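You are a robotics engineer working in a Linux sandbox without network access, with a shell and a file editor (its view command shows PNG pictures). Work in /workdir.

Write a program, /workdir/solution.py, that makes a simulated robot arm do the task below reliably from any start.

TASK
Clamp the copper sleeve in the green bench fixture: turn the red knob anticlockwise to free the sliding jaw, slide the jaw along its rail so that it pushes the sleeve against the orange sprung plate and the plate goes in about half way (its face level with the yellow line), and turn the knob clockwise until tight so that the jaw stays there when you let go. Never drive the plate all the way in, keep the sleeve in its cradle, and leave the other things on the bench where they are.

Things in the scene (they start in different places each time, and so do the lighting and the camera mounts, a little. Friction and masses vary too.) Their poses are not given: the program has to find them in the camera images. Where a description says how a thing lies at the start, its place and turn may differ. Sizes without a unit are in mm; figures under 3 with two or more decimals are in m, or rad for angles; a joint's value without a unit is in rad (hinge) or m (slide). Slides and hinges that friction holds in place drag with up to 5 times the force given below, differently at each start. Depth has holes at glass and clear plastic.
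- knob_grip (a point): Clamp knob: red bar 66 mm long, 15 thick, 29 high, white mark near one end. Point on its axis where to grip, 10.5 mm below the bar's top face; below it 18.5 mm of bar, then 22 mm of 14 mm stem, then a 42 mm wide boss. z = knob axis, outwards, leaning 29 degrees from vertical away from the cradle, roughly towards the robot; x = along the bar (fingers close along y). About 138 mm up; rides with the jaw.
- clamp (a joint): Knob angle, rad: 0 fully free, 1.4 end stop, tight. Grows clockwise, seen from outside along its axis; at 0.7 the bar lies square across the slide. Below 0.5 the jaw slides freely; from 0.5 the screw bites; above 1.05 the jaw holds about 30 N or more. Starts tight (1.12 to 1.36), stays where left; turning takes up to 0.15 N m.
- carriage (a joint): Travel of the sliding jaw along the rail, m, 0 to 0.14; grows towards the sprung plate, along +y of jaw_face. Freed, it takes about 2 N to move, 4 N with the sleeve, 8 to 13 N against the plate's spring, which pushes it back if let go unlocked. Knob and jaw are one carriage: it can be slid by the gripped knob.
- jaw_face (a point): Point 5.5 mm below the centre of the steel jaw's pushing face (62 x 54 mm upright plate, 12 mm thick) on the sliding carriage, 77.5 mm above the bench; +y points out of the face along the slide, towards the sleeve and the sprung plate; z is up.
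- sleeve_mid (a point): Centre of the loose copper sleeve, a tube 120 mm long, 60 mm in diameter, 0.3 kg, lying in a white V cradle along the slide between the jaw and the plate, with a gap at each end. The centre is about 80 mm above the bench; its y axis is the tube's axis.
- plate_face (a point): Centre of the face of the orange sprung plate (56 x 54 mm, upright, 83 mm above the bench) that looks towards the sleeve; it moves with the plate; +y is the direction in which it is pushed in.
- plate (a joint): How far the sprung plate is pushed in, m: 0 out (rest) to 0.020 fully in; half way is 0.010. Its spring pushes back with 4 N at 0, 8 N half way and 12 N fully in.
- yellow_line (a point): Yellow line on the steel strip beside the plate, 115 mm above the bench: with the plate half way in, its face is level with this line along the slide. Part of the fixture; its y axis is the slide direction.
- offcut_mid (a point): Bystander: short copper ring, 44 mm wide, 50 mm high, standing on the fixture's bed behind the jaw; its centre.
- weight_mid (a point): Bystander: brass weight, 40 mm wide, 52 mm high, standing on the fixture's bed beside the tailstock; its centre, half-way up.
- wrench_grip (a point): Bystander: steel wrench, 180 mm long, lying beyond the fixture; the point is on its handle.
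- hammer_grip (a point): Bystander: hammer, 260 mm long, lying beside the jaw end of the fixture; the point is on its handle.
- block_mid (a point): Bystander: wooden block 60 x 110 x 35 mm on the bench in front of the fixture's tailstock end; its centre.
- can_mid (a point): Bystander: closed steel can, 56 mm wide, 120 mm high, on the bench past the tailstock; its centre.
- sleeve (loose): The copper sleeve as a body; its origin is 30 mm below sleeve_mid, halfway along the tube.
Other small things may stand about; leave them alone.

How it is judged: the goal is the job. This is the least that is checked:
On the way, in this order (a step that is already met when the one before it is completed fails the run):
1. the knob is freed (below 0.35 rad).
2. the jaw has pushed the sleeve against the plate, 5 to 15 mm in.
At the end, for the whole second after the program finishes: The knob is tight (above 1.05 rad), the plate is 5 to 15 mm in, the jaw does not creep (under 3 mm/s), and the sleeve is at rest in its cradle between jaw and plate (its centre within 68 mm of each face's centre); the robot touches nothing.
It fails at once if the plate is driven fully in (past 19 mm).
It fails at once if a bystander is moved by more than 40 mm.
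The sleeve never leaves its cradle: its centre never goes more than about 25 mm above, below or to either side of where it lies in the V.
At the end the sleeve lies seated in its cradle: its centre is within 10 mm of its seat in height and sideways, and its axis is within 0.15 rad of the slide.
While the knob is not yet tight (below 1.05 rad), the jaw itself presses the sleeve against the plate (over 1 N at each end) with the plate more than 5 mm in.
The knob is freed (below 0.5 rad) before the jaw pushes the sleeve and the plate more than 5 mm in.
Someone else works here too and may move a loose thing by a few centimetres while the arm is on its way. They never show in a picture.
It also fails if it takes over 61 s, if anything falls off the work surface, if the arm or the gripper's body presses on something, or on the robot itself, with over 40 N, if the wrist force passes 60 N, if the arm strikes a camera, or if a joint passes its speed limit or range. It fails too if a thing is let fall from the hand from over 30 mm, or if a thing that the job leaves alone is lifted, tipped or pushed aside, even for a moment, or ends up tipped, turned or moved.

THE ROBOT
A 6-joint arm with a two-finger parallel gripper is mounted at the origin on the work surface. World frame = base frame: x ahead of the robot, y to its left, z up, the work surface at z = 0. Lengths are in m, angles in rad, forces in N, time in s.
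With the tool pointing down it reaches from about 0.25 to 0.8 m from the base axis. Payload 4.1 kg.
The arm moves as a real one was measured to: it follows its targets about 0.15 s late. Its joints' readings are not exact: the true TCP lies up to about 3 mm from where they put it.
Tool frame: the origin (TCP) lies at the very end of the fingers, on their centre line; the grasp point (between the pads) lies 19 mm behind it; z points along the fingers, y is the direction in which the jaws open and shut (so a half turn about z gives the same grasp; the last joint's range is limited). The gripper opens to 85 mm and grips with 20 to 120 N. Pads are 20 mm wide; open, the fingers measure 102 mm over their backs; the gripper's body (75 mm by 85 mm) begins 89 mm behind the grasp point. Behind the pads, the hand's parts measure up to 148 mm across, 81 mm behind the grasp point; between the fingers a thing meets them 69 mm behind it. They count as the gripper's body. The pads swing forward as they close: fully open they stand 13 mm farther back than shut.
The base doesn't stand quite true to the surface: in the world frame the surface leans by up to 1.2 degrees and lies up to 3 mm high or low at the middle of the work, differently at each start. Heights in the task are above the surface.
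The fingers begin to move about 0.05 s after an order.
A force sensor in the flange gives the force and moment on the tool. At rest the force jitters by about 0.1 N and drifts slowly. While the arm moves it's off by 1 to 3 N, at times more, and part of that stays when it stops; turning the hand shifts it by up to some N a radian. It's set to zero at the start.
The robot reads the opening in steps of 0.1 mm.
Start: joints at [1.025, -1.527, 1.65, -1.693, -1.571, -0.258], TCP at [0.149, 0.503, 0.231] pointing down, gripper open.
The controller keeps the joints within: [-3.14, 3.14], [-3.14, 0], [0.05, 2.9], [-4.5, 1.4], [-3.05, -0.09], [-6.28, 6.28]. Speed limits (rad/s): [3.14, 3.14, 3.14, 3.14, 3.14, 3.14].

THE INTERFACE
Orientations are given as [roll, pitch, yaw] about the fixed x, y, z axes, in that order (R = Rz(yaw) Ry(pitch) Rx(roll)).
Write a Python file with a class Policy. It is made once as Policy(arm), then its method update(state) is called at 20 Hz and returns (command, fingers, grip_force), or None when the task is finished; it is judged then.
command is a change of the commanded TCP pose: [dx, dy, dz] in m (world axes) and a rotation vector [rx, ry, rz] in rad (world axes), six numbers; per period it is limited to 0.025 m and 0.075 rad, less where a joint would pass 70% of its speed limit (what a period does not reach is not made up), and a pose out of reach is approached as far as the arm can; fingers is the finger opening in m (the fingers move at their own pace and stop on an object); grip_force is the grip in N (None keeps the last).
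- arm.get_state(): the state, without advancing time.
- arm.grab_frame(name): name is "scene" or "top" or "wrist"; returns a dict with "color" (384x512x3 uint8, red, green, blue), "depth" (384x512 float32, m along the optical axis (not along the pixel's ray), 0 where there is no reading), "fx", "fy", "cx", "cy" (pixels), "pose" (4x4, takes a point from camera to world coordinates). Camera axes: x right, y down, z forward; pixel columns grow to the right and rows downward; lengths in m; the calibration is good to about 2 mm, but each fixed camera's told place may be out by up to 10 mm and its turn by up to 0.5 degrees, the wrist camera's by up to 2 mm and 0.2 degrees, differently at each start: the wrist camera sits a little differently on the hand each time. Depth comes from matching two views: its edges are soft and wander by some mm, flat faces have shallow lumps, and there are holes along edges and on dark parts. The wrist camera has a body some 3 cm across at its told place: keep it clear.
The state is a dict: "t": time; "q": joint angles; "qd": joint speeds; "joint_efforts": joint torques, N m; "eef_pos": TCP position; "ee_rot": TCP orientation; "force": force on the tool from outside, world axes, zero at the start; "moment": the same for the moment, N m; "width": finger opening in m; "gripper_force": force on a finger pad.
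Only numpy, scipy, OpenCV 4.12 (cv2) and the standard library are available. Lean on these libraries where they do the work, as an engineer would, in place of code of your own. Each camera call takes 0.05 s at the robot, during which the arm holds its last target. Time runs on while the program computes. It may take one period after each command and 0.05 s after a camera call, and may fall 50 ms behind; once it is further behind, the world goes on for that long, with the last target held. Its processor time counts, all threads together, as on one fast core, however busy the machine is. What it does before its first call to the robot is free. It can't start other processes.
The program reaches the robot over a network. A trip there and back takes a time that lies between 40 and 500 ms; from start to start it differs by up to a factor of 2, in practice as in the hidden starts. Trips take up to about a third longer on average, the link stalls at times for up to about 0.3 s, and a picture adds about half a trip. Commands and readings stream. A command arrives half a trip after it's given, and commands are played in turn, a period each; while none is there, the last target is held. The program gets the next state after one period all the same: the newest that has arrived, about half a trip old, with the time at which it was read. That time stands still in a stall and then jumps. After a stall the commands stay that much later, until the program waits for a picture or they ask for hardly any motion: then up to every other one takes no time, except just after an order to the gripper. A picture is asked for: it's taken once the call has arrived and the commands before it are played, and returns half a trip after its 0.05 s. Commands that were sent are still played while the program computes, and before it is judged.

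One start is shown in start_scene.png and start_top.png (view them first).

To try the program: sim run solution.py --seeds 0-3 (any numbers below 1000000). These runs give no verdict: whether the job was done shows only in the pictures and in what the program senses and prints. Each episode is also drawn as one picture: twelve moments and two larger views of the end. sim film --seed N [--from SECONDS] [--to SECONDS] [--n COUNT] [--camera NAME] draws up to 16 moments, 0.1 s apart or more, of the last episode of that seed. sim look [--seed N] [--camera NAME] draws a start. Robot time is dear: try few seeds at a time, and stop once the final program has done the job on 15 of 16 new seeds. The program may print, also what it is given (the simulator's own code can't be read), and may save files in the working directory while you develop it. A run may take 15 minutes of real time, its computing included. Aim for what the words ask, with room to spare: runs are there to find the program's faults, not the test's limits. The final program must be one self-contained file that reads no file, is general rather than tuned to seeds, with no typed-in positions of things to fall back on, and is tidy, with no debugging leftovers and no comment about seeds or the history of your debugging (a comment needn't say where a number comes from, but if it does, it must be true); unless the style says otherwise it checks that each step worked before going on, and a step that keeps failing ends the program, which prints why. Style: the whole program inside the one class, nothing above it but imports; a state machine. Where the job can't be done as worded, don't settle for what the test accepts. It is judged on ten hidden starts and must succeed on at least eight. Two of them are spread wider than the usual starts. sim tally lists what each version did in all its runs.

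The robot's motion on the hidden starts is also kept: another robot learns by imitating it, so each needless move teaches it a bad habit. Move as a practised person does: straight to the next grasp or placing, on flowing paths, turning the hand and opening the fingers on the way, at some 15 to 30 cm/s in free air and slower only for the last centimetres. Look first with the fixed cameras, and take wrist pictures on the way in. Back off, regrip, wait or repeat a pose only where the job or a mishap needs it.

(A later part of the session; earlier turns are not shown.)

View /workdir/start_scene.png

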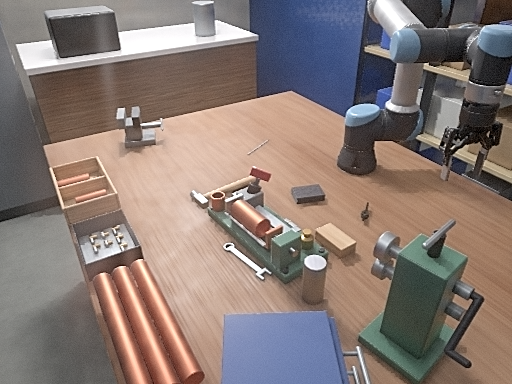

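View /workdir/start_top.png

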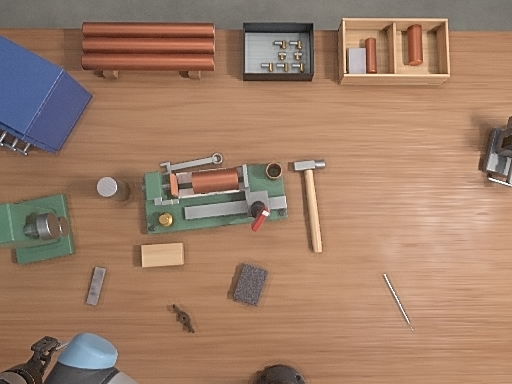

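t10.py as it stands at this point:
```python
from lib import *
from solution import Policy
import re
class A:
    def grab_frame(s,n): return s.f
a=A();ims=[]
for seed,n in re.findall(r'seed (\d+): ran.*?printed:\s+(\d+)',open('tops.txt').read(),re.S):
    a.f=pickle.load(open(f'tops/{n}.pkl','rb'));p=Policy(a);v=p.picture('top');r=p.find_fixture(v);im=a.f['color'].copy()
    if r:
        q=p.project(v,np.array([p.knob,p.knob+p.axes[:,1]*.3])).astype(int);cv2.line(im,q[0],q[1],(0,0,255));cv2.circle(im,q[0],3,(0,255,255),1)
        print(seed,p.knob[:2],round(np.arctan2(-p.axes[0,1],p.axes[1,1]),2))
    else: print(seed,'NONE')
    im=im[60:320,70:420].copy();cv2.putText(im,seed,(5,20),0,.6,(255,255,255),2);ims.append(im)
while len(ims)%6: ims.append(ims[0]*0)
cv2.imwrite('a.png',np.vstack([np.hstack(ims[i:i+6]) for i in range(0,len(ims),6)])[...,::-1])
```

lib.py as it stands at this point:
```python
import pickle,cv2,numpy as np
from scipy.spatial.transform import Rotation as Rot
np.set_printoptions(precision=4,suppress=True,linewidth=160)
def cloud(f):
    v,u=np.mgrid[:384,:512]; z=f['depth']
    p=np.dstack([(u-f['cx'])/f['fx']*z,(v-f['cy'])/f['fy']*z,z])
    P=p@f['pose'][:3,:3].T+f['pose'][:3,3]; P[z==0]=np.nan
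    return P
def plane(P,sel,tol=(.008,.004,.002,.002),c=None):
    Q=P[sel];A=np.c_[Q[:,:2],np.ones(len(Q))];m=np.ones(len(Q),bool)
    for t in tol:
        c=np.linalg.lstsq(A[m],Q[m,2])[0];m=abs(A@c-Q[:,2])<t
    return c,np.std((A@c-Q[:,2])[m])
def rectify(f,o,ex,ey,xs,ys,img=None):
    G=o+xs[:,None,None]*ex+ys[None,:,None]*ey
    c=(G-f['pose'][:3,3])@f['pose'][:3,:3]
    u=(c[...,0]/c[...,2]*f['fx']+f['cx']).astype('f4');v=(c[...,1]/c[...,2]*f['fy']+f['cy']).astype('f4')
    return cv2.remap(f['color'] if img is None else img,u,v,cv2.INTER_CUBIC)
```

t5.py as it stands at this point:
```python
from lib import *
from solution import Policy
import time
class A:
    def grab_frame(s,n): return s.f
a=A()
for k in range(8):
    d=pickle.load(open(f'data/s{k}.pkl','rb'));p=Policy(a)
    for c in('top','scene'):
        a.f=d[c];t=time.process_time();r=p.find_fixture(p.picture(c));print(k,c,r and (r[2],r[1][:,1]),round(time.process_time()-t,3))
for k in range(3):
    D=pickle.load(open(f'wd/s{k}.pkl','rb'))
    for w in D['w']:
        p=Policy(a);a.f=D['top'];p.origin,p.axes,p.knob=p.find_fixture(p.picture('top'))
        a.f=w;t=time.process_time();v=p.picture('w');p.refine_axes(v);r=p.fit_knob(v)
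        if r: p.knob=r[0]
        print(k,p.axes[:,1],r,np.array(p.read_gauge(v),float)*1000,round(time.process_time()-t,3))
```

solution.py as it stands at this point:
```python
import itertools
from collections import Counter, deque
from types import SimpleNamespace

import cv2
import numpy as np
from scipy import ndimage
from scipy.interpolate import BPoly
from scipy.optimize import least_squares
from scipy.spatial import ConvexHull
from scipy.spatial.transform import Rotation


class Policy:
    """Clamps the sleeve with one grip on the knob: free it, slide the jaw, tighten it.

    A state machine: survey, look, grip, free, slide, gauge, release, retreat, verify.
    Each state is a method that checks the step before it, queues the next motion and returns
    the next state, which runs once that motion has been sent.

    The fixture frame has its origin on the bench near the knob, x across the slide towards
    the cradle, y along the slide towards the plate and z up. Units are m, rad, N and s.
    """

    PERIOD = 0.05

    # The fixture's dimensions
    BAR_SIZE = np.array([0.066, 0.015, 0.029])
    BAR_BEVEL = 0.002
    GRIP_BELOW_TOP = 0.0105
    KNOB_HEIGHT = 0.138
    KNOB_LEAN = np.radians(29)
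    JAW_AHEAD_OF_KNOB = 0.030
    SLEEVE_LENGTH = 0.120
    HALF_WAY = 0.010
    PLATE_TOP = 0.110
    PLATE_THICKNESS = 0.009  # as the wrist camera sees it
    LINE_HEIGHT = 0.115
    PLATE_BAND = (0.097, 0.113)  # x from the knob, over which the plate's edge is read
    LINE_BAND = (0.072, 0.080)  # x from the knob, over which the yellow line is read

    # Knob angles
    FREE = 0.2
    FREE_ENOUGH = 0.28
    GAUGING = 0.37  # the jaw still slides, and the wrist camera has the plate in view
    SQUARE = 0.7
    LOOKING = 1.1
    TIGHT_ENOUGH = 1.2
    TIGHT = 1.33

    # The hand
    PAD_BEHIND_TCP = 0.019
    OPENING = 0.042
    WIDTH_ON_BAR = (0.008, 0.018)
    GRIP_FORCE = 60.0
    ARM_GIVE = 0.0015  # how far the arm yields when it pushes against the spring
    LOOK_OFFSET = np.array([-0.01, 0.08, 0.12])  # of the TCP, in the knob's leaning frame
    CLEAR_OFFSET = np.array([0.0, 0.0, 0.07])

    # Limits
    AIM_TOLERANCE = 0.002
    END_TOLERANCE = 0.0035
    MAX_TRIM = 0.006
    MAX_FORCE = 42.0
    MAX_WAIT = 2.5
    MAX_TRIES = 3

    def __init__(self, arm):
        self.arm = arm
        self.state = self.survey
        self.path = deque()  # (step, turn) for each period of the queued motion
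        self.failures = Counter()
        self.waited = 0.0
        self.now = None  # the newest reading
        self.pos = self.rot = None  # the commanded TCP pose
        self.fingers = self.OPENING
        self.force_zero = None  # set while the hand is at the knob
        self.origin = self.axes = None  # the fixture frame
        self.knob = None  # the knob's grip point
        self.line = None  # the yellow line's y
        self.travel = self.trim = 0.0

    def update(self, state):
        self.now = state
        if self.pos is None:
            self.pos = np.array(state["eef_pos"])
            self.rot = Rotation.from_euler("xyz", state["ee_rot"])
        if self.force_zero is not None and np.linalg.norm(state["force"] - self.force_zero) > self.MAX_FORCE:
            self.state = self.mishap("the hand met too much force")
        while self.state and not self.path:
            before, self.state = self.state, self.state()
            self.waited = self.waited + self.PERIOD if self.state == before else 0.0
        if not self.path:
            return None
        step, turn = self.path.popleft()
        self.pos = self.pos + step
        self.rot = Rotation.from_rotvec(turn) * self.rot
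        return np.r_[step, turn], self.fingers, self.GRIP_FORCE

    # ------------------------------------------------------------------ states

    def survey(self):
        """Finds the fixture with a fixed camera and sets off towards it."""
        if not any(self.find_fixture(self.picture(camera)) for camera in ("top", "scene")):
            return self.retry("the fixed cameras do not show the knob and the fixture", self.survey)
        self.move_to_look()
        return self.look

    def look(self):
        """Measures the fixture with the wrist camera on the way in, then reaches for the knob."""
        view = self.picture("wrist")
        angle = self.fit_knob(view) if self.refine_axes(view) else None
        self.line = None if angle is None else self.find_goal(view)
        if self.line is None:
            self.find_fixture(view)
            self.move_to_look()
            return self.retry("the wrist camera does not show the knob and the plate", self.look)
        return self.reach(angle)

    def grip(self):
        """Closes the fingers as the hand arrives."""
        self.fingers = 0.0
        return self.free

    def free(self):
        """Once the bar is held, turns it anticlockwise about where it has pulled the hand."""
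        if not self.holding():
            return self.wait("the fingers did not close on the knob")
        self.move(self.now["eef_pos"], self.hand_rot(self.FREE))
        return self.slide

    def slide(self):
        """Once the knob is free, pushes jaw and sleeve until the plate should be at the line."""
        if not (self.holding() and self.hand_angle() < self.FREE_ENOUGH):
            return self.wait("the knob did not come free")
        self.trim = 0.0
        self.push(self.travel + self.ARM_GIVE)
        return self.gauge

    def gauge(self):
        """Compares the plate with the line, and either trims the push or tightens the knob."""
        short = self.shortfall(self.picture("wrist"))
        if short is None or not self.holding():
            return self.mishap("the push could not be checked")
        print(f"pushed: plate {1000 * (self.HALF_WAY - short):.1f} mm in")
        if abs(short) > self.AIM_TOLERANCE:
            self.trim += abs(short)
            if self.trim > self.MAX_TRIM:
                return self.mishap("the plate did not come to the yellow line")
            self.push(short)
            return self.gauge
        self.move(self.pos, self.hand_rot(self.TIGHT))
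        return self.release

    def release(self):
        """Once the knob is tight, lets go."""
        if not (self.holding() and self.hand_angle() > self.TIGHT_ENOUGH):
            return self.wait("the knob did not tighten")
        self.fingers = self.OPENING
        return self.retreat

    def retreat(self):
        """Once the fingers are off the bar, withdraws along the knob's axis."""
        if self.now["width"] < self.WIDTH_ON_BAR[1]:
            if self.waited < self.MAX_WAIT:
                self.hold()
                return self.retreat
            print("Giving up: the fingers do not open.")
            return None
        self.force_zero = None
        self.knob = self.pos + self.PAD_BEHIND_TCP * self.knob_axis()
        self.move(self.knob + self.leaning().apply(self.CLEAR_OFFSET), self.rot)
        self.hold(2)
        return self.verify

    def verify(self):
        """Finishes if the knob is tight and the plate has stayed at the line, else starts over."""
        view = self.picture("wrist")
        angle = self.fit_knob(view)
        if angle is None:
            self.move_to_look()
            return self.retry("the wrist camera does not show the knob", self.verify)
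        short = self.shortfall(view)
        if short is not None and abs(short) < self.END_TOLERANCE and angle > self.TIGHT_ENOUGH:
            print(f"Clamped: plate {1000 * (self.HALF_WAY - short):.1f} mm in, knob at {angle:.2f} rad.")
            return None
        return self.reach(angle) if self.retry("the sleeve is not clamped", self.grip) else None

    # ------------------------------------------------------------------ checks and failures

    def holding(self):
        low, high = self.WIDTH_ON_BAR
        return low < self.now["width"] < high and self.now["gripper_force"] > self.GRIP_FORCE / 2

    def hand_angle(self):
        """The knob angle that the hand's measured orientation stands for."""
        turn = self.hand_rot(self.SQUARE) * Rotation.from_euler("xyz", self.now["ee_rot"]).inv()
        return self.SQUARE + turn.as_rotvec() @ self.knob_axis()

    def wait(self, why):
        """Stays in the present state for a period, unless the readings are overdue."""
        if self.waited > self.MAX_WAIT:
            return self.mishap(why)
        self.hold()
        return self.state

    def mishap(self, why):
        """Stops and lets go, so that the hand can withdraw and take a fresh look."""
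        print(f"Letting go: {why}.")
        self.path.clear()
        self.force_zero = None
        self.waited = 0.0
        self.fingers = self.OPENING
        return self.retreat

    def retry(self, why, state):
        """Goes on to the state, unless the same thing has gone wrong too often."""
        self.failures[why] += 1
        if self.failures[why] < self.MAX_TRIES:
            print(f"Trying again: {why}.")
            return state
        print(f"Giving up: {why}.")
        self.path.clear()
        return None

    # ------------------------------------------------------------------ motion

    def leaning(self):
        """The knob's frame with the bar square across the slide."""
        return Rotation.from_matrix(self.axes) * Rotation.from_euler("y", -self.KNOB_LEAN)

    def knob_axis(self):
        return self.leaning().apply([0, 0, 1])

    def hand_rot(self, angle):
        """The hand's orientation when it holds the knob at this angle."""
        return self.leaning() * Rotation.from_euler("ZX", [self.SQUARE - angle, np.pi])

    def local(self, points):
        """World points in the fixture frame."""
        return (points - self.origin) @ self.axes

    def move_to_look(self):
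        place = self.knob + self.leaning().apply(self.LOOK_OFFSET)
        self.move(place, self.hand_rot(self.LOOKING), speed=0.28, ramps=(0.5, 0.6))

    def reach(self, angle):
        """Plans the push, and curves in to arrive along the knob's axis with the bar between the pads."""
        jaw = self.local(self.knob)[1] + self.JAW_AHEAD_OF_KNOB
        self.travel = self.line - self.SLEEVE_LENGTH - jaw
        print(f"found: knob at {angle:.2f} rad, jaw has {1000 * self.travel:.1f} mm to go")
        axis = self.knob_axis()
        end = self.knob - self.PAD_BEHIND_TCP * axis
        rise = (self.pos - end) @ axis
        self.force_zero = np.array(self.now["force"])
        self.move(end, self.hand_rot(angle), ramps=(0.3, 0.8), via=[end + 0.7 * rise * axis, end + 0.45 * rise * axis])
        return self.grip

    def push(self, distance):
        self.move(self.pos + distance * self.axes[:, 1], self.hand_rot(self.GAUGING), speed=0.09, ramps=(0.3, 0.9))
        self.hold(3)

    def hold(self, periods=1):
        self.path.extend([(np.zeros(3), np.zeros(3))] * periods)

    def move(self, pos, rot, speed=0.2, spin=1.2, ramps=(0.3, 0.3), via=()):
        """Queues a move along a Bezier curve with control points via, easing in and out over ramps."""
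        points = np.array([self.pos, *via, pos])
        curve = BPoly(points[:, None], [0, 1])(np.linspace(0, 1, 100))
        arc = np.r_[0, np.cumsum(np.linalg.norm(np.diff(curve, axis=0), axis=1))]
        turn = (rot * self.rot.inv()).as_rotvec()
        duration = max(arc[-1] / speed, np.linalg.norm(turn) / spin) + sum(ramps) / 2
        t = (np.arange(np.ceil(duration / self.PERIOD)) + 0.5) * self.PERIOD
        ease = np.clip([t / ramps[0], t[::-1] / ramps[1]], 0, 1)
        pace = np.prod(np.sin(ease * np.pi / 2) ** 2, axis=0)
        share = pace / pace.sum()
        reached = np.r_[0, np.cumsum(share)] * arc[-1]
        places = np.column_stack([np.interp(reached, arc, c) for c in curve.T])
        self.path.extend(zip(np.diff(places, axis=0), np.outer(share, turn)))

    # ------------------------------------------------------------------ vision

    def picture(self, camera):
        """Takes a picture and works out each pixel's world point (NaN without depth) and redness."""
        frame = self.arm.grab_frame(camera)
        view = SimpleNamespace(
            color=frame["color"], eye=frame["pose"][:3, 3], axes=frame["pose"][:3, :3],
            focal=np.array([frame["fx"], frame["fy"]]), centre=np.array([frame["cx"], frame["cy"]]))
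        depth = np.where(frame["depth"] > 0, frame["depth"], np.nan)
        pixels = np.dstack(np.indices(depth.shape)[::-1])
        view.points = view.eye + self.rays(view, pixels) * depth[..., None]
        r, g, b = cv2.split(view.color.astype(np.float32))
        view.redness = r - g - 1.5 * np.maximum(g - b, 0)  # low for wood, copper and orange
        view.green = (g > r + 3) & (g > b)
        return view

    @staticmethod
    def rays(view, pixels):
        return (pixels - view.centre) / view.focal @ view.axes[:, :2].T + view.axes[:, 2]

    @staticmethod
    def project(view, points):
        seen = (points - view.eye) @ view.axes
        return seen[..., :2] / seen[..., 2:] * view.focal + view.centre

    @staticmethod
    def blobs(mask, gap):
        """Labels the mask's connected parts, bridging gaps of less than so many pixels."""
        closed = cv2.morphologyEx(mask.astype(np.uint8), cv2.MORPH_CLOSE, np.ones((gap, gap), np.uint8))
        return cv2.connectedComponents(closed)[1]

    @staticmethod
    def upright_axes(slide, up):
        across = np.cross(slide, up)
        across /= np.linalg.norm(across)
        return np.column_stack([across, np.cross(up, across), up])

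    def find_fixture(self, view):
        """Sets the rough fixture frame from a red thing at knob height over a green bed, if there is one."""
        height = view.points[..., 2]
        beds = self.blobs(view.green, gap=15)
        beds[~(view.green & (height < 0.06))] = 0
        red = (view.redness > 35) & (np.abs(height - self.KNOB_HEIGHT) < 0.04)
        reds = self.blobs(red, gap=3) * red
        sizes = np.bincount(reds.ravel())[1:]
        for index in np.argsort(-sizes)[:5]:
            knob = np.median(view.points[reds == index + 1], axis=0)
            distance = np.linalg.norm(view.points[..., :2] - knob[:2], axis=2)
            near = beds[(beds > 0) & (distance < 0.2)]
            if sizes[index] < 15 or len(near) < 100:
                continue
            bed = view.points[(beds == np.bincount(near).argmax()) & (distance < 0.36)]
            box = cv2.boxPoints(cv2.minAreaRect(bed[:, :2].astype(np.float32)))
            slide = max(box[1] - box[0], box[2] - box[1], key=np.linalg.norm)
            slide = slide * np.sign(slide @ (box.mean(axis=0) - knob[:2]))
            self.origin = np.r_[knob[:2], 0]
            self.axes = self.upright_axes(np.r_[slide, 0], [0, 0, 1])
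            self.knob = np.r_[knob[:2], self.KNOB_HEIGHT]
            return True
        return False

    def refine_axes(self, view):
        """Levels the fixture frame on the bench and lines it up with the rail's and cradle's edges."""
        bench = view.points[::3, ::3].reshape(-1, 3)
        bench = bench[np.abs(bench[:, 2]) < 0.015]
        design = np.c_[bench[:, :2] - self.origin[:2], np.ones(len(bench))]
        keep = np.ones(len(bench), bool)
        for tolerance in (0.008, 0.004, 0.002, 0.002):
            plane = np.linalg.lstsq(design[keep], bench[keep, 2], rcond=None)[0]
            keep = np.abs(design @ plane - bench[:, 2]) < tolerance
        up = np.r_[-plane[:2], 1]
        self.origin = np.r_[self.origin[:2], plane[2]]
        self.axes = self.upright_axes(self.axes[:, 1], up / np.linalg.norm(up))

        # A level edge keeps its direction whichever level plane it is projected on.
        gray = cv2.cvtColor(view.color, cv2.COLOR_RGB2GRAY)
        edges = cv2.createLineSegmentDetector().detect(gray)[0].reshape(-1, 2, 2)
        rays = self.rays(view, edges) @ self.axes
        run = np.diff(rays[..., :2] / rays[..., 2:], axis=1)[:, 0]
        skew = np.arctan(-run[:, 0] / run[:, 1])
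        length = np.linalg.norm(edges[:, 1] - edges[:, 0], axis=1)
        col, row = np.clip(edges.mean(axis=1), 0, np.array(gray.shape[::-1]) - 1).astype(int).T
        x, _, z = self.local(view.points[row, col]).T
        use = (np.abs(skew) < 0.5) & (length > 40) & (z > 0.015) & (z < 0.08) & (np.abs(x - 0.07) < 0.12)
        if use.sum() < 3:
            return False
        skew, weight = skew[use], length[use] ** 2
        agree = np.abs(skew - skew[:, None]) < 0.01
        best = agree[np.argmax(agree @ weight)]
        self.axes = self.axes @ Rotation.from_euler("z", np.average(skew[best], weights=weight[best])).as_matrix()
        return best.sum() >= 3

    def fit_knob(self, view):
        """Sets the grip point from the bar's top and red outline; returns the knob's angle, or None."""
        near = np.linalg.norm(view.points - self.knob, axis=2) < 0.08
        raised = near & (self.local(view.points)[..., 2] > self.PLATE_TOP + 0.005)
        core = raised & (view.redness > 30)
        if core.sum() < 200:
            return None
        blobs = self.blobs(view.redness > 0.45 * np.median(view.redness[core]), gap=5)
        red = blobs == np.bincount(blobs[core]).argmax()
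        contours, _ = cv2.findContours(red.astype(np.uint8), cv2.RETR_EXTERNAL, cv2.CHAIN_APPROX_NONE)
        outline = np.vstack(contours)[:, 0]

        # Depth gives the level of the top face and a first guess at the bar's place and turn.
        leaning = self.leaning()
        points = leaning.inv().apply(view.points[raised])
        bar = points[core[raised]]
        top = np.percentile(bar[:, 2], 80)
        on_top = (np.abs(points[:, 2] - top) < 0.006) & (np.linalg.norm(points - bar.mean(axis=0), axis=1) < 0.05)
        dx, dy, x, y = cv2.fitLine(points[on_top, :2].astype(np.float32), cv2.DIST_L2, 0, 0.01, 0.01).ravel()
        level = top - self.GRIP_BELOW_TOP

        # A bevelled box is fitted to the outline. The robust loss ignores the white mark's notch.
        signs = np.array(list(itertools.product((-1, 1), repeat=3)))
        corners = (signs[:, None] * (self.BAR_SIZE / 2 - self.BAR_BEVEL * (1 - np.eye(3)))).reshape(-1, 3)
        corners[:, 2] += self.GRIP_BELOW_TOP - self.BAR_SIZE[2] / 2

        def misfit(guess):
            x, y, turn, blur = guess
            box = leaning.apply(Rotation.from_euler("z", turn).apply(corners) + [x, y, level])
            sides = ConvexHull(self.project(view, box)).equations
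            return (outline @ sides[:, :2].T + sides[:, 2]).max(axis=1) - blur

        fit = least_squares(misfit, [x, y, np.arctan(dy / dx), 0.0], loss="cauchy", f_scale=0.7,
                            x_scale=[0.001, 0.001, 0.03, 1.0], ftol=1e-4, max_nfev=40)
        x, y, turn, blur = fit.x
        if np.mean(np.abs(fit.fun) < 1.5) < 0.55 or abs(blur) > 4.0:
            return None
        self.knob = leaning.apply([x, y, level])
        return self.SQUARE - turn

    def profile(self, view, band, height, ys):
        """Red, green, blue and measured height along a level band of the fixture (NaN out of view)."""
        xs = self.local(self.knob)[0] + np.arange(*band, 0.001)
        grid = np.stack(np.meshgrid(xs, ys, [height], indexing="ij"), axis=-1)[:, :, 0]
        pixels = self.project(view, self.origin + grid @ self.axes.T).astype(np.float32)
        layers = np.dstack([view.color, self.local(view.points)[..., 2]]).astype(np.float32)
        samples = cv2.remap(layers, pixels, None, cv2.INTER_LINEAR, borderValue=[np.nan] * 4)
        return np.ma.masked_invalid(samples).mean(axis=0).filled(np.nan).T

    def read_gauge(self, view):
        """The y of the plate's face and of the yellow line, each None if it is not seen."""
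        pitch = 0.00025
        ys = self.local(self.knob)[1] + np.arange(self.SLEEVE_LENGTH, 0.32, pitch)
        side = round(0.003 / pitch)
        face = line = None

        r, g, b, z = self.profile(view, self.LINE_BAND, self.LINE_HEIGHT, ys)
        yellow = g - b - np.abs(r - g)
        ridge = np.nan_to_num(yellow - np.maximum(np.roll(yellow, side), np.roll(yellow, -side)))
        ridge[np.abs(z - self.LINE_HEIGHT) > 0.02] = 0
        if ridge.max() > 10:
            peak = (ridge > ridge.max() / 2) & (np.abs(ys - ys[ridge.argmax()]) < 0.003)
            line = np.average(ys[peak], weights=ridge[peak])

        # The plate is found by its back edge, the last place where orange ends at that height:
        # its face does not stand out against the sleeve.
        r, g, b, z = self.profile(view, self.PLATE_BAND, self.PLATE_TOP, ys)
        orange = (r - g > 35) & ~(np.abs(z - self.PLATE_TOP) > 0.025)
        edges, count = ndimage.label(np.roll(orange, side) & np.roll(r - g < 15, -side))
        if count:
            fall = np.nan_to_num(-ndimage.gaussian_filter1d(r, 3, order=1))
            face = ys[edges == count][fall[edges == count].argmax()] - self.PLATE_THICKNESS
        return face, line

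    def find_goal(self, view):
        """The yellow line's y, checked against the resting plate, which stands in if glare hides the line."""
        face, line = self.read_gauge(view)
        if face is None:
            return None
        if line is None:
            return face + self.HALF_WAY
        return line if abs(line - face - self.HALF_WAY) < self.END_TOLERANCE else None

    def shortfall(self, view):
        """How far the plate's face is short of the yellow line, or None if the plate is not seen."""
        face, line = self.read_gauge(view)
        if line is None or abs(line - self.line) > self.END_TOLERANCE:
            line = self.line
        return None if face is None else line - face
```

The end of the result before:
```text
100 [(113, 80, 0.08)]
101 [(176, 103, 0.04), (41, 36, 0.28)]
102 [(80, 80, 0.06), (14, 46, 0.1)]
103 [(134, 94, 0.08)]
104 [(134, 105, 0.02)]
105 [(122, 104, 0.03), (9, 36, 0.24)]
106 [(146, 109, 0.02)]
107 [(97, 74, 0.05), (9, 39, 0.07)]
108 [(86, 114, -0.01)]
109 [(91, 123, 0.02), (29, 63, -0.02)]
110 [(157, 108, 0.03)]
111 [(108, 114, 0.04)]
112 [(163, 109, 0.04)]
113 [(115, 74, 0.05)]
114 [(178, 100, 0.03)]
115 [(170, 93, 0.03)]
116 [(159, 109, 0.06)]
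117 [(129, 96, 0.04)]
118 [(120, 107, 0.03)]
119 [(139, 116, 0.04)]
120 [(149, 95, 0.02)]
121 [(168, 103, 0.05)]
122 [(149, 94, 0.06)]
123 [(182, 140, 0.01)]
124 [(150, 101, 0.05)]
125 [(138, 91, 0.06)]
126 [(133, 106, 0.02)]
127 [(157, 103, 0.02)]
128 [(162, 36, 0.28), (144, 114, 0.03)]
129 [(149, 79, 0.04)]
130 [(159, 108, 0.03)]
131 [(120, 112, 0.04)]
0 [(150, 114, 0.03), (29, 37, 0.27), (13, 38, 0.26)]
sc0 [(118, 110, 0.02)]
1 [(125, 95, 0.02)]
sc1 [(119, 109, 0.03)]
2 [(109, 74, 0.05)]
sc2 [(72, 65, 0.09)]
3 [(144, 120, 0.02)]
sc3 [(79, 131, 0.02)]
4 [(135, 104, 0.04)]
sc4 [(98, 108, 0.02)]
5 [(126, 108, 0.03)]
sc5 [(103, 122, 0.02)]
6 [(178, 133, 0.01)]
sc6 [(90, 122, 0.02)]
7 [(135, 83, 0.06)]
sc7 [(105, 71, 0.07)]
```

```bash
cd /workdir; python3 - <<'E'
s=open('solution.py').read()
s=s.replace('''        view.redness = r - g - 1.5 * np.maximum(g - b, 0)  # low for wood, copper and orange
''','''        view.redness = r - g - 1.5 * np.maximum(g - b, 0)
        view.red = (view.redness > 30) & (g - b < 0.18 * (r - b))  # wood, copper and orange are yellower
''')
s=s.replace("(NaN without depth) and redness.","(NaN without depth) and colour.")
s=s.replace("red = (view.redness > 35) & (np.abs","red = view.red & (np.abs")
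s=s.replace("core = raised & (view.redness > 30)","core = raised & view.red")
a=s.index("    def read_gauge")
s=s[:a]+'''    def plate_faces(self, view, start, stop):
        """The y of each place between start and stop, in order, that looks like the plate's face.

        The face does not stand out against the sleeve, so the plate is found by its back edge,
        where orange at that height ends.
        """
        ys = np.arange(start, stop + self.PLATE_THICKNESS, self.PITCH)
        r, g, _, z = self.profile(view, self.PLATE_BAND, self.PLATE_TOP, ys)
        orange = (r - g > 35) & ~(np.abs(z - self.PLATE_TOP) > 0.025)
        side = round(0.003 / self.PITCH)
        edges, count = ndimage.label(ndimage.shift(orange, side, order=0) & ndimage.shift(r - g < 15, -side, order=0))
        fall = np.nan_to_num(-ndimage.gaussian_filter1d(r, 3, order=1))
        return [ys[edges == i][fall[edges == i].argmax()] - self.PLATE_THICKNESS for i in range(1, count + 1)]

    def line_near(self, view, y):
        """The y of the yellow line if it is seen within a few mm of this y, else None."""
        ys = y + np.arange(-0.008, 0.008, self.PITCH)
        r, g, b, _ = self.profile(view, self.LINE_BAND, self.LINE_HEIGHT, ys)
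        yellow = g - b - np.abs(r - g)
        side = round(0.003 / self.PITCH)
        ridge = np.nan_to_num(yellow[side:-side] - np.maximum(yellow[:-2 * side], yellow[2 * side:]))
        if ridge.max() < 10:
            return None
        return np.average(ys[side:-side], weights=ridge * (ridge > ridge.max() / 2))

    def find_goal(self, view):
        """The y of the yellow line just beyond the resting plate, or None if there is no plate."""
        nearest = self.local(self.knob)[1] + self.JAW_AHEAD_OF_KNOB + self.SLEEVE_LENGTH
        goals = [face + self.HALF_WAY for face in self.plate_faces(view, nearest, nearest + self.JAW_RANGE)]
        for goal in reversed(goals):
            line = self.line_near(view, goal)
            if line is not None:
                return line
        return goals[-1] if goals else None  # glare can hide the line

    def shortfall(self, view):
        """How far the plate's face is short of the yellow line, or None if the plate is not seen."""
        faces = self.plate_faces(view, self.line - 2 * self.HALF_WAY, self.line + 2 * self.HALF_WAY)
        if not faces:
            return None
        line = self.line_near(view, self.line)
        return (self.line if line is None else line) - faces[-1]
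'''
s=s.replace("    SLEEVE_LENGTH =","    JAW_RANGE = 0.140\n    SLEEVE_LENGTH =")
s=s.replace("    PERIOD = 0.05\n","    PERIOD = 0.05\n    PITCH = 0.00025  # between colour samples along the slide\n")
s=s.replace("np.arange(start, stop + self.PLATE_THICKNESS, self.PITCH)","np.arange(start, stop + 2 * self.PLATE_THICKNESS, self.PITCH)")
open('solution.py','w').write(s)
E
python3 t10.py | grep -E "128|NONE|113|107"; cat > t12.py <<'E'
from lib import *
from solution import Policy
import glob,sys
class A:
    def grab_frame(s,n): return s.f
a=A();items=[]
for k in range(3):
    D=pickle.load(open(f'wd/s{k}.pkl','rb'))
    for w in D['w'][:2]: items.append((k,'','look',w,dict(origin=D['k']*[1,1,0],axes=D['F'],knob=D['k']),w['state']))
for fn in sys.argv[1:]:
    items+=[(fn,)+x for x in pickle.load(open(fn,'rb'))['frames'] if x[0]=='wrist']
for fn,n,s,f,m,st in items:
    a.f=f;p=Policy(a);p.origin,p.axes,p.knob=m['origin'],m['axes'],m['knob'];p.now=st
    v=p.picture('w')
    if s=='look':
        ok=p.refine_axes(v);r=p.fit_knob(v);line=p.find_goal(v);y=p.local(p.knob)[1]+.15
        print(fn,ok,r and round(r,3),'cands',(np.array(p.plate_faces(v,y,y+.14))-line)*1000,'travel %.1f'%((line-y)*1000),p.line_near(v,line) is not None)
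    else:
        p.line=line;print('    ',s,round(10-1000*p.shortfall(v),1),len(p.plate_faces(v,line-.02,line+.02)),p.line_near(v,line) is not None)
E
python3 t12.py old/* logs/*
```

```text
107 [ 0.4772 -0.1427] -0.39
113 [ 0.47   -0.1782] -0.27
128 [ 0.4323 -0.0625] -0.54
0 True 1.287 cands [-66.8958  -9.8958] travel 87.4 True
0 True 1.29 cands [-68.1564 -10.1564] travel 88.2 True
1 True 1.225 cands [-10.1095] travel 97.1 True
1 True 1.233 cands [-10.4541] travel 97.7 True
2 True 1.326 cands [-10.0106] travel 77.3 True
2 True 1.327 cands [-10.4753] travel 77.7 True
old/17829_43.pkl True 1.339 cands [-10.2292] travel 77.7 True
     gauge 7.9 1 True
     verify 7.8 1 True
old/17829_67.pkl True 1.233 cands [-10.0284] travel 97.5 True
     gauge 8.7 1 True
     verify 8.7 1 True
logs/18060_665.pkl True 1.305 cands [-10.1471] travel 76.9 True
logs/18060_665.pkl True 1.308 cands [-10.2476] travel 77.2 True
logs/18060_665.pkl True 1.311 cands [-10.1172] travel 77.4 True
logs/18066_223.pkl True 1.197 cands [-10.4907] travel 95.5 True
     gauge 10.2 1 True
     verify 10.2 1 True
logs/18068_134.pkl True 1.344 cands [-62.9959 -10.4959] travel 104.7 True
     gauge 8.6 1 True
     verify 8.2 1 True
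logs/18068_250.pkl True 1.341 cands [-9.9044] travel 109.2 True
     gauge 10.1 1 True
     verify 9.7 1 True
logs/18077_169.pkl True 1.248 cands [-10.5341] travel 86.0 True
     gauge 11.0 1 True
     verify 10.1 1 True
logs/18084_312.pkl True 1.15 cands [-55.004 -10.504] travel 87.5 True
logs/18084_312.pkl True 1.15 cands [-54.9738 -10.7238] travel 87.5 True
     gauge 10.4 1 True
     verify 10.5 1 True
```

```bash
cd /workdir; mv logs/* old/
cat solution.py > f1.py; cat >> f1.py <<'E'

_B=Policy
class Policy(_B):
    def reach(s,a):
        r=super().reach(a); s.travel-=0.004; return r
E
cat solution.py > f2.py; cat >> f2.py <<'E'

_B=Policy
class Policy(_B):
    n=0
    def reach(s,a):
        s.n+=1
        if s.n==1: s.knob=s.knob+0.035*s.knob_axis()
        return super().reach(a)
E
cat solution.py > f3.py; cat >> f3.py <<'E'

_B=Policy
class Policy(_B):
    done=False
    def update(s,st):
        if not s.done and s.state==s.gauge and len(s.path)==15:
            s.done=True; st=dict(st,force=st['force']+50)
        return super().update(st)
E
sim run f1.py --seeds 10-10; sim run f2.py --seeds 128-128; sim run f3.py --seeds 114-114
```

```text
seed 10: ran (12.91 s)
  peaks (forces smoothed over 0.04 s; joint_speed as a share of its limit): {'wrist_N': 15.9, 'joint_speed': 0.37}
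  printed:
    found: knob at 1.30 rad, jaw has 76.8 mm to go
    pushed: plate 7.7 mm in
    pushed: plate 9.9 mm in
    Clamped: plate 10.0 mm in, knob at 1.30 rad.
seed 10 drawn, picture: /workdir/pics/film_52_10.png
1 run
seed 128: ran (17.86 s)
  peaks (forces smoothed over 0.04 s; joint_speed as a share of its limit): {'wrist_N': 26.07, 'joint_speed': 0.37}
  printed:
    found: knob at 1.15 rad, jaw has 85.4 mm to go
    Letting go: the fingers did not close on the knob.
    Trying again: the sleeve is not clamped.
    found: knob at 1.14 rad, jaw has 84.8 mm to go
    pushed: plate 7.4 mm in
    pushed: plate 10.0 mm in
    Clamped: plate 9.5 mm in, knob at 1.30 rad.
seed 128 drawn, picture: /workdir/pics/film_53_128.png
1 run
seed 114: ran (16.26 s)
  peaks (forces smoothed over 0.04 s; joint_speed as a share of its limit): {'wrist_N': 17.64, 'joint_speed': 0.38}
  printed:
    found: knob at 1.28 rad, jaw has 85.5 mm to go
    Letting go: the hand met too much force.
    Trying again: the sleeve is not clamped.
    found: knob at 0.32 rad, jaw has 20.1 mm to go
    pushed: plate 9.5 mm in
    Clamped: plate 9.3 mm in, knob at 1.32 rad.
seed 114 drawn, picture: /workdir/pics/film_54_114.png
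1 run
```

View /workdir/pics/film_53_128.png

```bash
cd /workdir; awk 'length>120' solution.py; sed -n 1,215p solution.py
```

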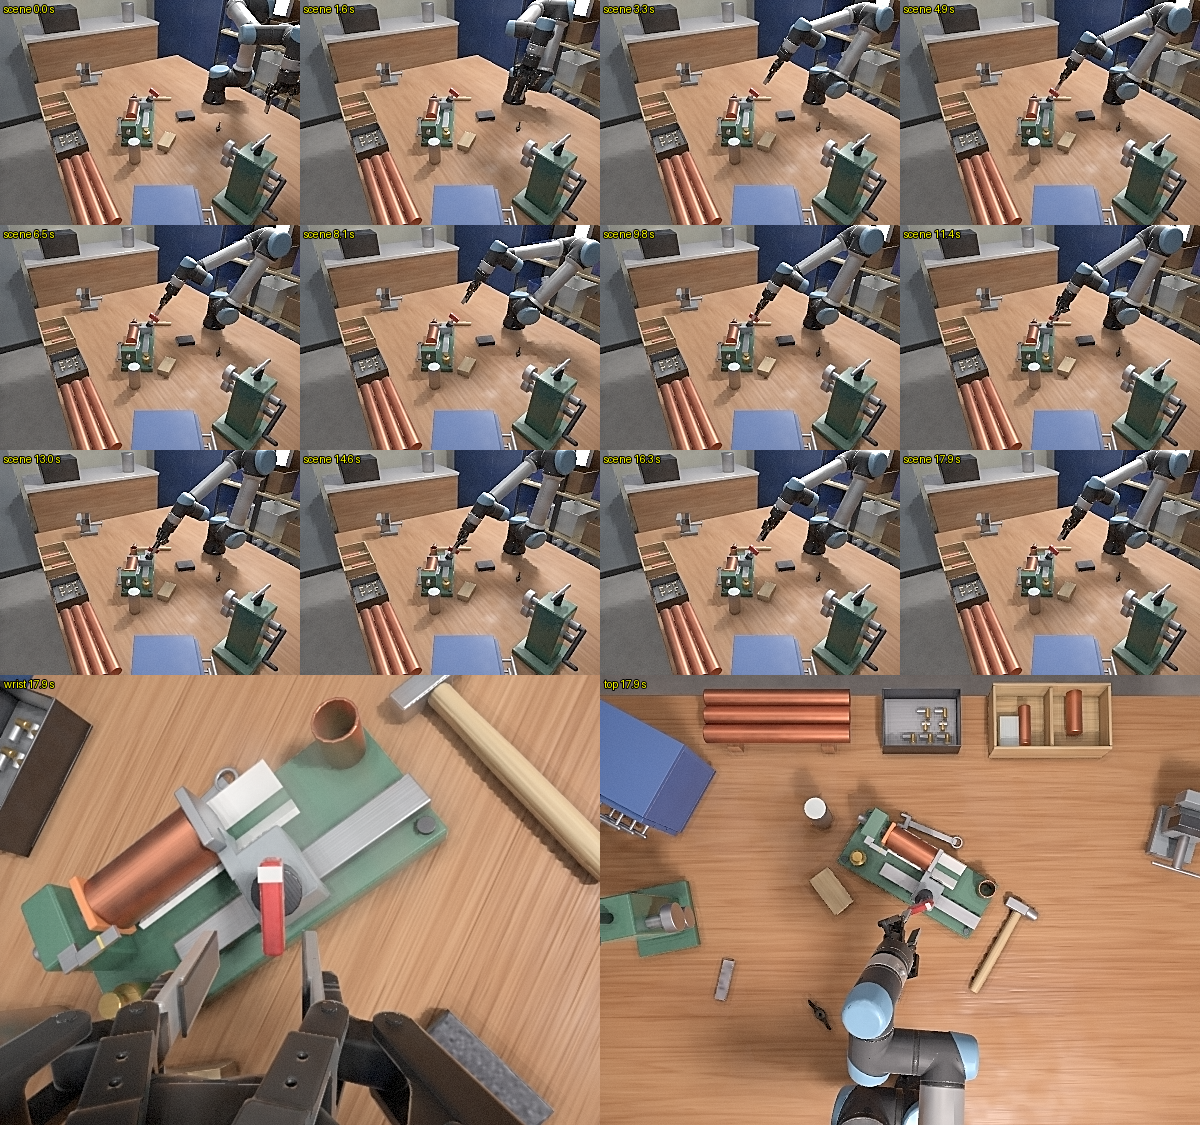

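```text
import itertools
from collections import Counter, deque
from types import SimpleNamespace

import cv2
import numpy as np
from scipy import ndimage
from scipy.interpolate import BPoly
from scipy.optimize import least_squares
from scipy.spatial import ConvexHull
from scipy.spatial.transform import Rotation


class Policy:
    """Clamps the sleeve with one grip on the knob: free it, slide the jaw, tighten it.

    A state machine: survey, look, grip, free, slide, gauge, release, retreat, verify.
    Each state is a method that checks the step before it, queues the next motion and returns
    the next state, which runs once that motion has been sent.

    The fixture frame has its origin on the bench near the knob, x across the slide towards
    the cradle, y along the slide towards the plate and z up. Units are m, rad, N and s.
    """

    PERIOD = 0.05
    PITCH = 0.00025  # between colour samples along the slide

    # The fixture's dimensions
    BAR_SIZE = np.array([0.066, 0.015, 0.029])
    BAR_BEVEL = 0.002
    GRIP_BELOW_TOP = 0.0105
    KNOB_HEIGHT = 0.138
    KNOB_LEAN = np.radians(29)
    JAW_AHEAD_OF_KNOB = 0.030
    JAW_RANGE = 0.140
    SLEEVE_LENGTH = 0.120
    HALF_WAY = 0.010
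    PLATE_TOP = 0.110
    PLATE_THICKNESS = 0.009  # as the wrist camera sees it
    LINE_HEIGHT = 0.115
    PLATE_BAND = (0.097, 0.113)  # x from the knob, over which the plate's edge is read
    LINE_BAND = (0.072, 0.080)  # x from the knob, over which the yellow line is read

    # Knob angles
    FREE = 0.2
    FREE_ENOUGH = 0.28
    GAUGING = 0.37  # the jaw still slides, and the wrist camera has the plate in view
    SQUARE = 0.7
    LOOKING = 1.1
    TIGHT_ENOUGH = 1.2
    TIGHT = 1.33

    # The hand
    PAD_BEHIND_TCP = 0.019
    OPENING = 0.042
    WIDTH_ON_BAR = (0.008, 0.018)
    GRIP_FORCE = 60.0
    ARM_GIVE = 0.0015  # how far the arm yields when it pushes against the spring
    LOOK_OFFSET = np.array([-0.01, 0.08, 0.12])  # of the TCP, in the knob's leaning frame
    CLEAR_OFFSET = np.array([0.0, 0.0, 0.07])

    # Limits
    AIM_TOLERANCE = 0.002
    END_TOLERANCE = 0.0035
    MAX_TRIM = 0.006
    MAX_FORCE = 42.0
    MAX_WAIT = 2.5
    MAX_TRIES = 3

    def __init__(self, arm):
        self.arm = arm
        self.state = self.survey
        self.path = deque()  # (step, turn) for each period of the queued motion
        self.failures = Counter()
        self.waited = 0.0
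        self.now = None  # the newest reading
        self.pos = self.rot = None  # the commanded TCP pose
        self.fingers = self.OPENING
        self.force_zero = None  # set while the hand is at the knob
        self.origin = self.axes = None  # the fixture frame
        self.knob = None  # the knob's grip point
        self.line = None  # the yellow line's y
        self.travel = self.trim = 0.0

    def update(self, state):
        self.now = state
        if self.pos is None:
            self.pos = np.array(state["eef_pos"])
            self.rot = Rotation.from_euler("xyz", state["ee_rot"])
        if self.force_zero is not None and np.linalg.norm(state["force"] - self.force_zero) > self.MAX_FORCE:
            self.state = self.mishap("the hand met too much force")
        while self.state and not self.path:
            before, self.state = self.state, self.state()
            self.waited = self.waited + self.PERIOD if self.state == before else 0.0
        if not self.path:
            return None
        step, turn = self.path.popleft()
        self.pos = self.pos + step
        self.rot = Rotation.from_rotvec(turn) * self.rot
        return np.r_[step, turn], self.fingers, self.GRIP_FORCE

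    # ------------------------------------------------------------------ states

    def survey(self):
        """Finds the fixture with a fixed camera and sets off towards it."""
        if not any(self.find_fixture(self.picture(camera)) for camera in ("top", "scene")):
            return self.retry("the fixed cameras do not show the knob and the fixture", self.survey)
        self.move_to_look()
        return self.look

    def look(self):
        """Measures the fixture with the wrist camera on the way in, then reaches for the knob."""
        view = self.picture("wrist")
        angle = self.fit_knob(view) if self.refine_axes(view) else None
        self.line = None if angle is None else self.find_goal(view)
        if self.line is None:
            self.find_fixture(view)
            self.move_to_look()
            return self.retry("the wrist camera does not show the knob and the plate", self.look)
        return self.reach(angle)

    def grip(self):
        """Closes the fingers as the hand arrives."""
        self.fingers = 0.0
        return self.free

    def free(self):
        """Once the bar is held, turns it anticlockwise about where it has pulled the hand."""
        if not self.holding():
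            return self.wait("the fingers did not close on the knob")
        self.move(self.now["eef_pos"], self.hand_rot(self.FREE))
        return self.slide

    def slide(self):
        """Once the knob is free, pushes jaw and sleeve until the plate should be at the line."""
        if not (self.holding() and self.hand_angle() < self.FREE_ENOUGH):
            return self.wait("the knob did not come free")
        self.trim = 0.0
        self.push(self.travel + self.ARM_GIVE)
        return self.gauge

    def gauge(self):
        """Compares the plate with the line, and either trims the push or tightens the knob."""
        short = self.shortfall(self.picture("wrist"))
        if short is None or not self.holding():
            return self.mishap("the push could not be checked")
        print(f"pushed: plate {1000 * (self.HALF_WAY - short):.1f} mm in")
        if abs(short) > self.AIM_TOLERANCE:
            self.trim += abs(short)
            if self.trim > self.MAX_TRIM:
                return self.mishap("the plate did not come to the yellow line")
            self.push(short)
            return self.gauge
        self.move(self.pos, self.hand_rot(self.TIGHT))
        return self.release

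    def release(self):
        """Once the knob is tight, lets go."""
        if not (self.holding() and self.hand_angle() > self.TIGHT_ENOUGH):
            return self.wait("the knob did not tighten")
        self.fingers = self.OPENING
        return self.retreat

    def retreat(self):
        """Once the fingers are off the bar, withdraws along the knob's axis."""
        if self.now["width"] < self.WIDTH_ON_BAR[1]:
            if self.waited < self.MAX_WAIT:
                self.hold()
                return self.retreat
            print("Giving up: the fingers do not open.")
            return None
        self.force_zero = None
        self.knob = self.pos + self.PAD_BEHIND_TCP * self.knob_axis()
        self.move(self.knob + self.leaning().apply(self.CLEAR_OFFSET), self.rot)
        self.hold(2)
        return self.verify

    def verify(self):
        """Finishes if the knob is tight and the plate has stayed at the line, else starts over."""
        view = self.picture("wrist")
        angle = self.fit_knob(view)
        if angle is None:
            self.move_to_look()
            return self.retry("the wrist camera does not show the knob", self.verify)
        short = self.shortfall(view)
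        if short is not None and abs(short) < self.END_TOLERANCE and angle > self.TIGHT_ENOUGH:
            print(f"Clamped: plate {1000 * (self.HALF_WAY - short):.1f} mm in, knob at {angle:.2f} rad.")
            return None
        return self.reach(angle) if self.retry("the sleeve is not clamped", self.grip) else None

    # ------------------------------------------------------------------ checks and failures

    def holding(self):
        low, high = self.WIDTH_ON_BAR
        return low < self.now["width"] < high and self.now["gripper_force"] > self.GRIP_FORCE / 2

    def hand_angle(self):
        """The knob angle that the hand's measured orientation stands for."""
        turn = self.hand_rot(self.SQUARE) * Rotation.from_euler("xyz", self.now["ee_rot"]).inv()
        return self.SQUARE + turn.as_rotvec() @ self.knob_axis()

    def wait(self, why):
        """Stays in the present state for a period, unless the readings are overdue."""
        if self.waited > self.MAX_WAIT:
            return self.mishap(why)
        self.hold()
        return self.state

    def mishap(self, why):
        """Stops and lets go, so that the hand can withdraw and take a fresh look."""
        print(f"Letting go: {why}.")
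        self.path.clear()
        self.force_zero = None
        self.waited = 0.0
        self.fingers = self.OPENING
```

```bash
cd /workdir; sim run solution.py --seeds 200-207 | grep -v drawn
```

```text
seed 200: ran (12.02 s)
  peaks (forces smoothed over 0.04 s; joint_speed as a share of its limit): {'wrist_N': 15.09, 'joint_speed': 0.37}
  printed:
    found: knob at 1.26 rad, jaw has 88.2 mm to go
    pushed: plate 9.1 mm in
    Clamped: plate 8.8 mm in, knob at 1.31 rad.
seed 201: ran (12.17 s)
  peaks (forces smoothed over 0.04 s; joint_speed as a share of its limit): {'wrist_N': 14.5, 'joint_speed': 0.36}
  printed:
    found: knob at 1.24 rad, jaw has 83.3 mm to go
    pushed: plate 9.5 mm in
    Clamped: plate 9.4 mm in, knob at 1.32 rad.
seed 202: ran (12.02 s)
  peaks (forces smoothed over 0.04 s; joint_speed as a share of its limit): {'wrist_N': 23.39, 'joint_speed': 0.36}
  printed:
    found: knob at 1.23 rad, jaw has 98.2 mm to go
    pushed: plate 10.6 mm in
    Clamped: plate 10.1 mm in, knob at 1.29 rad.
seed 203: ran (12.96 s)
  peaks (forces smoothed over 0.04 s; joint_speed as a share of its limit): {'wrist_N': 24.26, 'joint_speed': 0.38}
  printed:
    found: knob at 1.33 rad, jaw has 97.3 mm to go
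    pushed: plate 7.5 mm in
    pushed: plate 10.0 mm in
    Clamped: plate 9.5 mm in, knob at 1.30 rad.
seed 204: ran (11.94 s)
  peaks (forces smoothed over 0.04 s; joint_speed as a share of its limit): {'wrist_N': 16.32, 'joint_speed': 0.38}
  printed:
    found: knob at 1.17 rad, jaw has 111.0 mm to go
    pushed: plate 11.0 mm in
    Clamped: plate 12.5 mm in, knob at 1.29 rad.
seed 205: ran (12.89 s)
  peaks (forces smoothed over 0.04 s; joint_speed as a share of its limit): {'wrist_N': 28.79, 'joint_speed': 0.36}
  printed:
    found: knob at 1.16 rad, jaw has 93.0 mm to go
    pushed: plate 8.0 mm in
    pushed: plate 9.6 mm in
    Clamped: plate 9.7 mm in, knob at 1.32 rad.
seed 206: ran (11.62 s)
  peaks (forces smoothed over 0.04 s; joint_speed as a share of its limit): {'wrist_N': 13.62, 'joint_speed': 0.37}
  printed:
    found: knob at 1.14 rad, jaw has 77.0 mm to go
    pushed: plate 10.4 mm in
    Clamped: plate 10.2 mm in, knob at 1.29 rad.
seed 207: ran (12.59 s)
  peaks (forces smoothed over 0.04 s; joint_speed as a share of its limit): {'wrist_N': 25.75, 'joint_speed': 0.38}
  printed:
    found: knob at 1.23 rad, jaw has 77.6 mm to go
    pushed: plate 7.5 mm in
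    pushed: plate 9.7 mm in
    Clamped: plate 9.7 mm in, knob at 1.31 rad.
8 run
```

```bash
cd /workdir; cat > t13.py <<'E'
from lib import *
import glob
np.set_printoptions(precision=1)
for fn in sorted(glob.glob('old/*')):
    D=pickle.load(open(fn,'rb'));y=D['axes'][:,1];L=D['log']
    g=[x for x in L if x[1]=='gauge']
    if not g: continue
    f0=[x for x in L if x[1]=='grip'][0][0]['force']
    fr=[x for x in D['frames'] if x[1]=='gauge'][0]
    print(fn,np.array([-(x[0]['force']-f0)@y for x in g[::3]]),'end F %.1f'%(-(fr[4]['force']-f0)@y),'lag %.1f'%((g[-1][2]-fr[4]['eef_pos'])@y*1000))
E
python3 t13.py
```

```text
old/17829_43.pkl [-7.  -5.8 -5.4 -2.3 -2.5 -1.6 -1.9 -2.4 -0.9 -0.5  5.1  6.6] end F 6.7 lag 1.5
old/17829_67.pkl [ 2.3  2.2  3.2  9.4  7.4  7.5  8.   6.4  9.4  9.2  8.9 13.8 15.1 16.1] end F 16.2 lag 1.6
old/18066_223.pkl [ 2.3  1.4  2.5  8.7  7.6  5.   5.5  5.6  7.2  7.8 12.6 14.2 15.3] end F 15.2 lag 1.8
old/18068_134.pkl [ 1.8  0.2  1.6  5.2  5.   3.9  4.6  7.1  5.4  5.1  5.3 10.5 12.2] end F 12.8 lag 1.5
old/18068_250.pkl [ 0.8 -0.4  1.9  2.9  3.9  5.4  4.   3.7  5.7  5.   4.4  4.7  9.6 10.8] end F 12.5 lag 1.8
old/18077_169.pkl [ 0.2  0.7  1.9  3.5  2.3  3.1  4.   2.5  4.5  9.4 11.1 11.9] end F 12.6 lag 1.1
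old/18084_312.pkl [-1.6 -3.3 -1.6  2.4  2.5  2.6  3.2  4.2  4.3  4.   9.6 11. ] end F 11.8 lag 0.8
```

```bash
cd /workdir; python3 - <<'E'
s=open('solution.py').read()
s=s.replace("""    ARM_GIVE = 0.0015  # how far the arm yields when it pushes against the spring
""","""    USUAL_PUSH = 11.0
    USUAL_GIVE = 0.0015  # how far arm and fingers yield under that force
    STIFFNESS = 5000.0  # N/m
""")
s=s.replace("self.travel + self.ARM_GIVE","self.travel + self.USUAL_GIVE")
s=s.replace("    MAX_TRIM =","    MAX_EXTRA_GIVE = 0.003\n    MAX_TRIM =")
s=s.replace("self.travel = self.trim = 0.0","self.travel = self.trim = self.extra_give = 0.0")
s=s.replace("        self.trim = 0.0\n        self.push","        self.trim = self.extra_give = 0.0\n        self.push")
s=s.replace("""        self.pos = self.pos + step
""","""        if self.state == self.gauge:
            step = step + self.make_up_give()
        self.pos = self.pos + step
""")
s=s.replace("""    def hold(self""",'''    def make_up_give(self):
        """This period's small extra step along the slide, for what a stiff carriage makes the arm yield."""
        slide = self.axes[:, 1]
        push = (self.force_zero - self.now["force"]) @ slide
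        wanted = np.clip((push - self.USUAL_PUSH) / self.STIFFNESS, 0, self.MAX_EXTRA_GIVE)
        change = 0.2 * (wanted - self.extra_give)
        self.extra_give += change
        return change * slide

    def hold(self''')
open('solution.py','w').write(s)
E
sim run solution.py --seeds 203,205,207 | grep -v drawn
```

```text
seed 203: ran (12.96 s)
  peaks (forces smoothed over 0.04 s; joint_speed as a share of its limit): {'wrist_N': 24.55, 'joint_speed': 0.38}
  printed:
    found: knob at 1.33 rad, jaw has 97.3 mm to go
    pushed: plate 7.8 mm in
    pushed: plate 10.5 mm in
    Clamped: plate 10.0 mm in, knob at 1.31 rad.
seed 205: ran (12.89 s)
  peaks (forces smoothed over 0.04 s; joint_speed as a share of its limit): {'wrist_N': 28.92, 'joint_speed': 0.36}
  printed:
    found: knob at 1.16 rad, jaw has 93.0 mm to go
    pushed: plate 8.0 mm in
    pushed: plate 10.0 mm in
    Clamped: plate 10.0 mm in, knob at 1.32 rad.
seed 207: ran (12.59 s)
  peaks (forces smoothed over 0.04 s; joint_speed as a share of its limit): {'wrist_N': 26.0, 'joint_speed': 0.38}
  printed:
    found: knob at 1.23 rad, jaw has 77.6 mm to go
    pushed: plate 7.5 mm in
    pushed: plate 10.5 mm in
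    Clamped: plate 10.4 mm in, knob at 1.32 rad.
3 run
```

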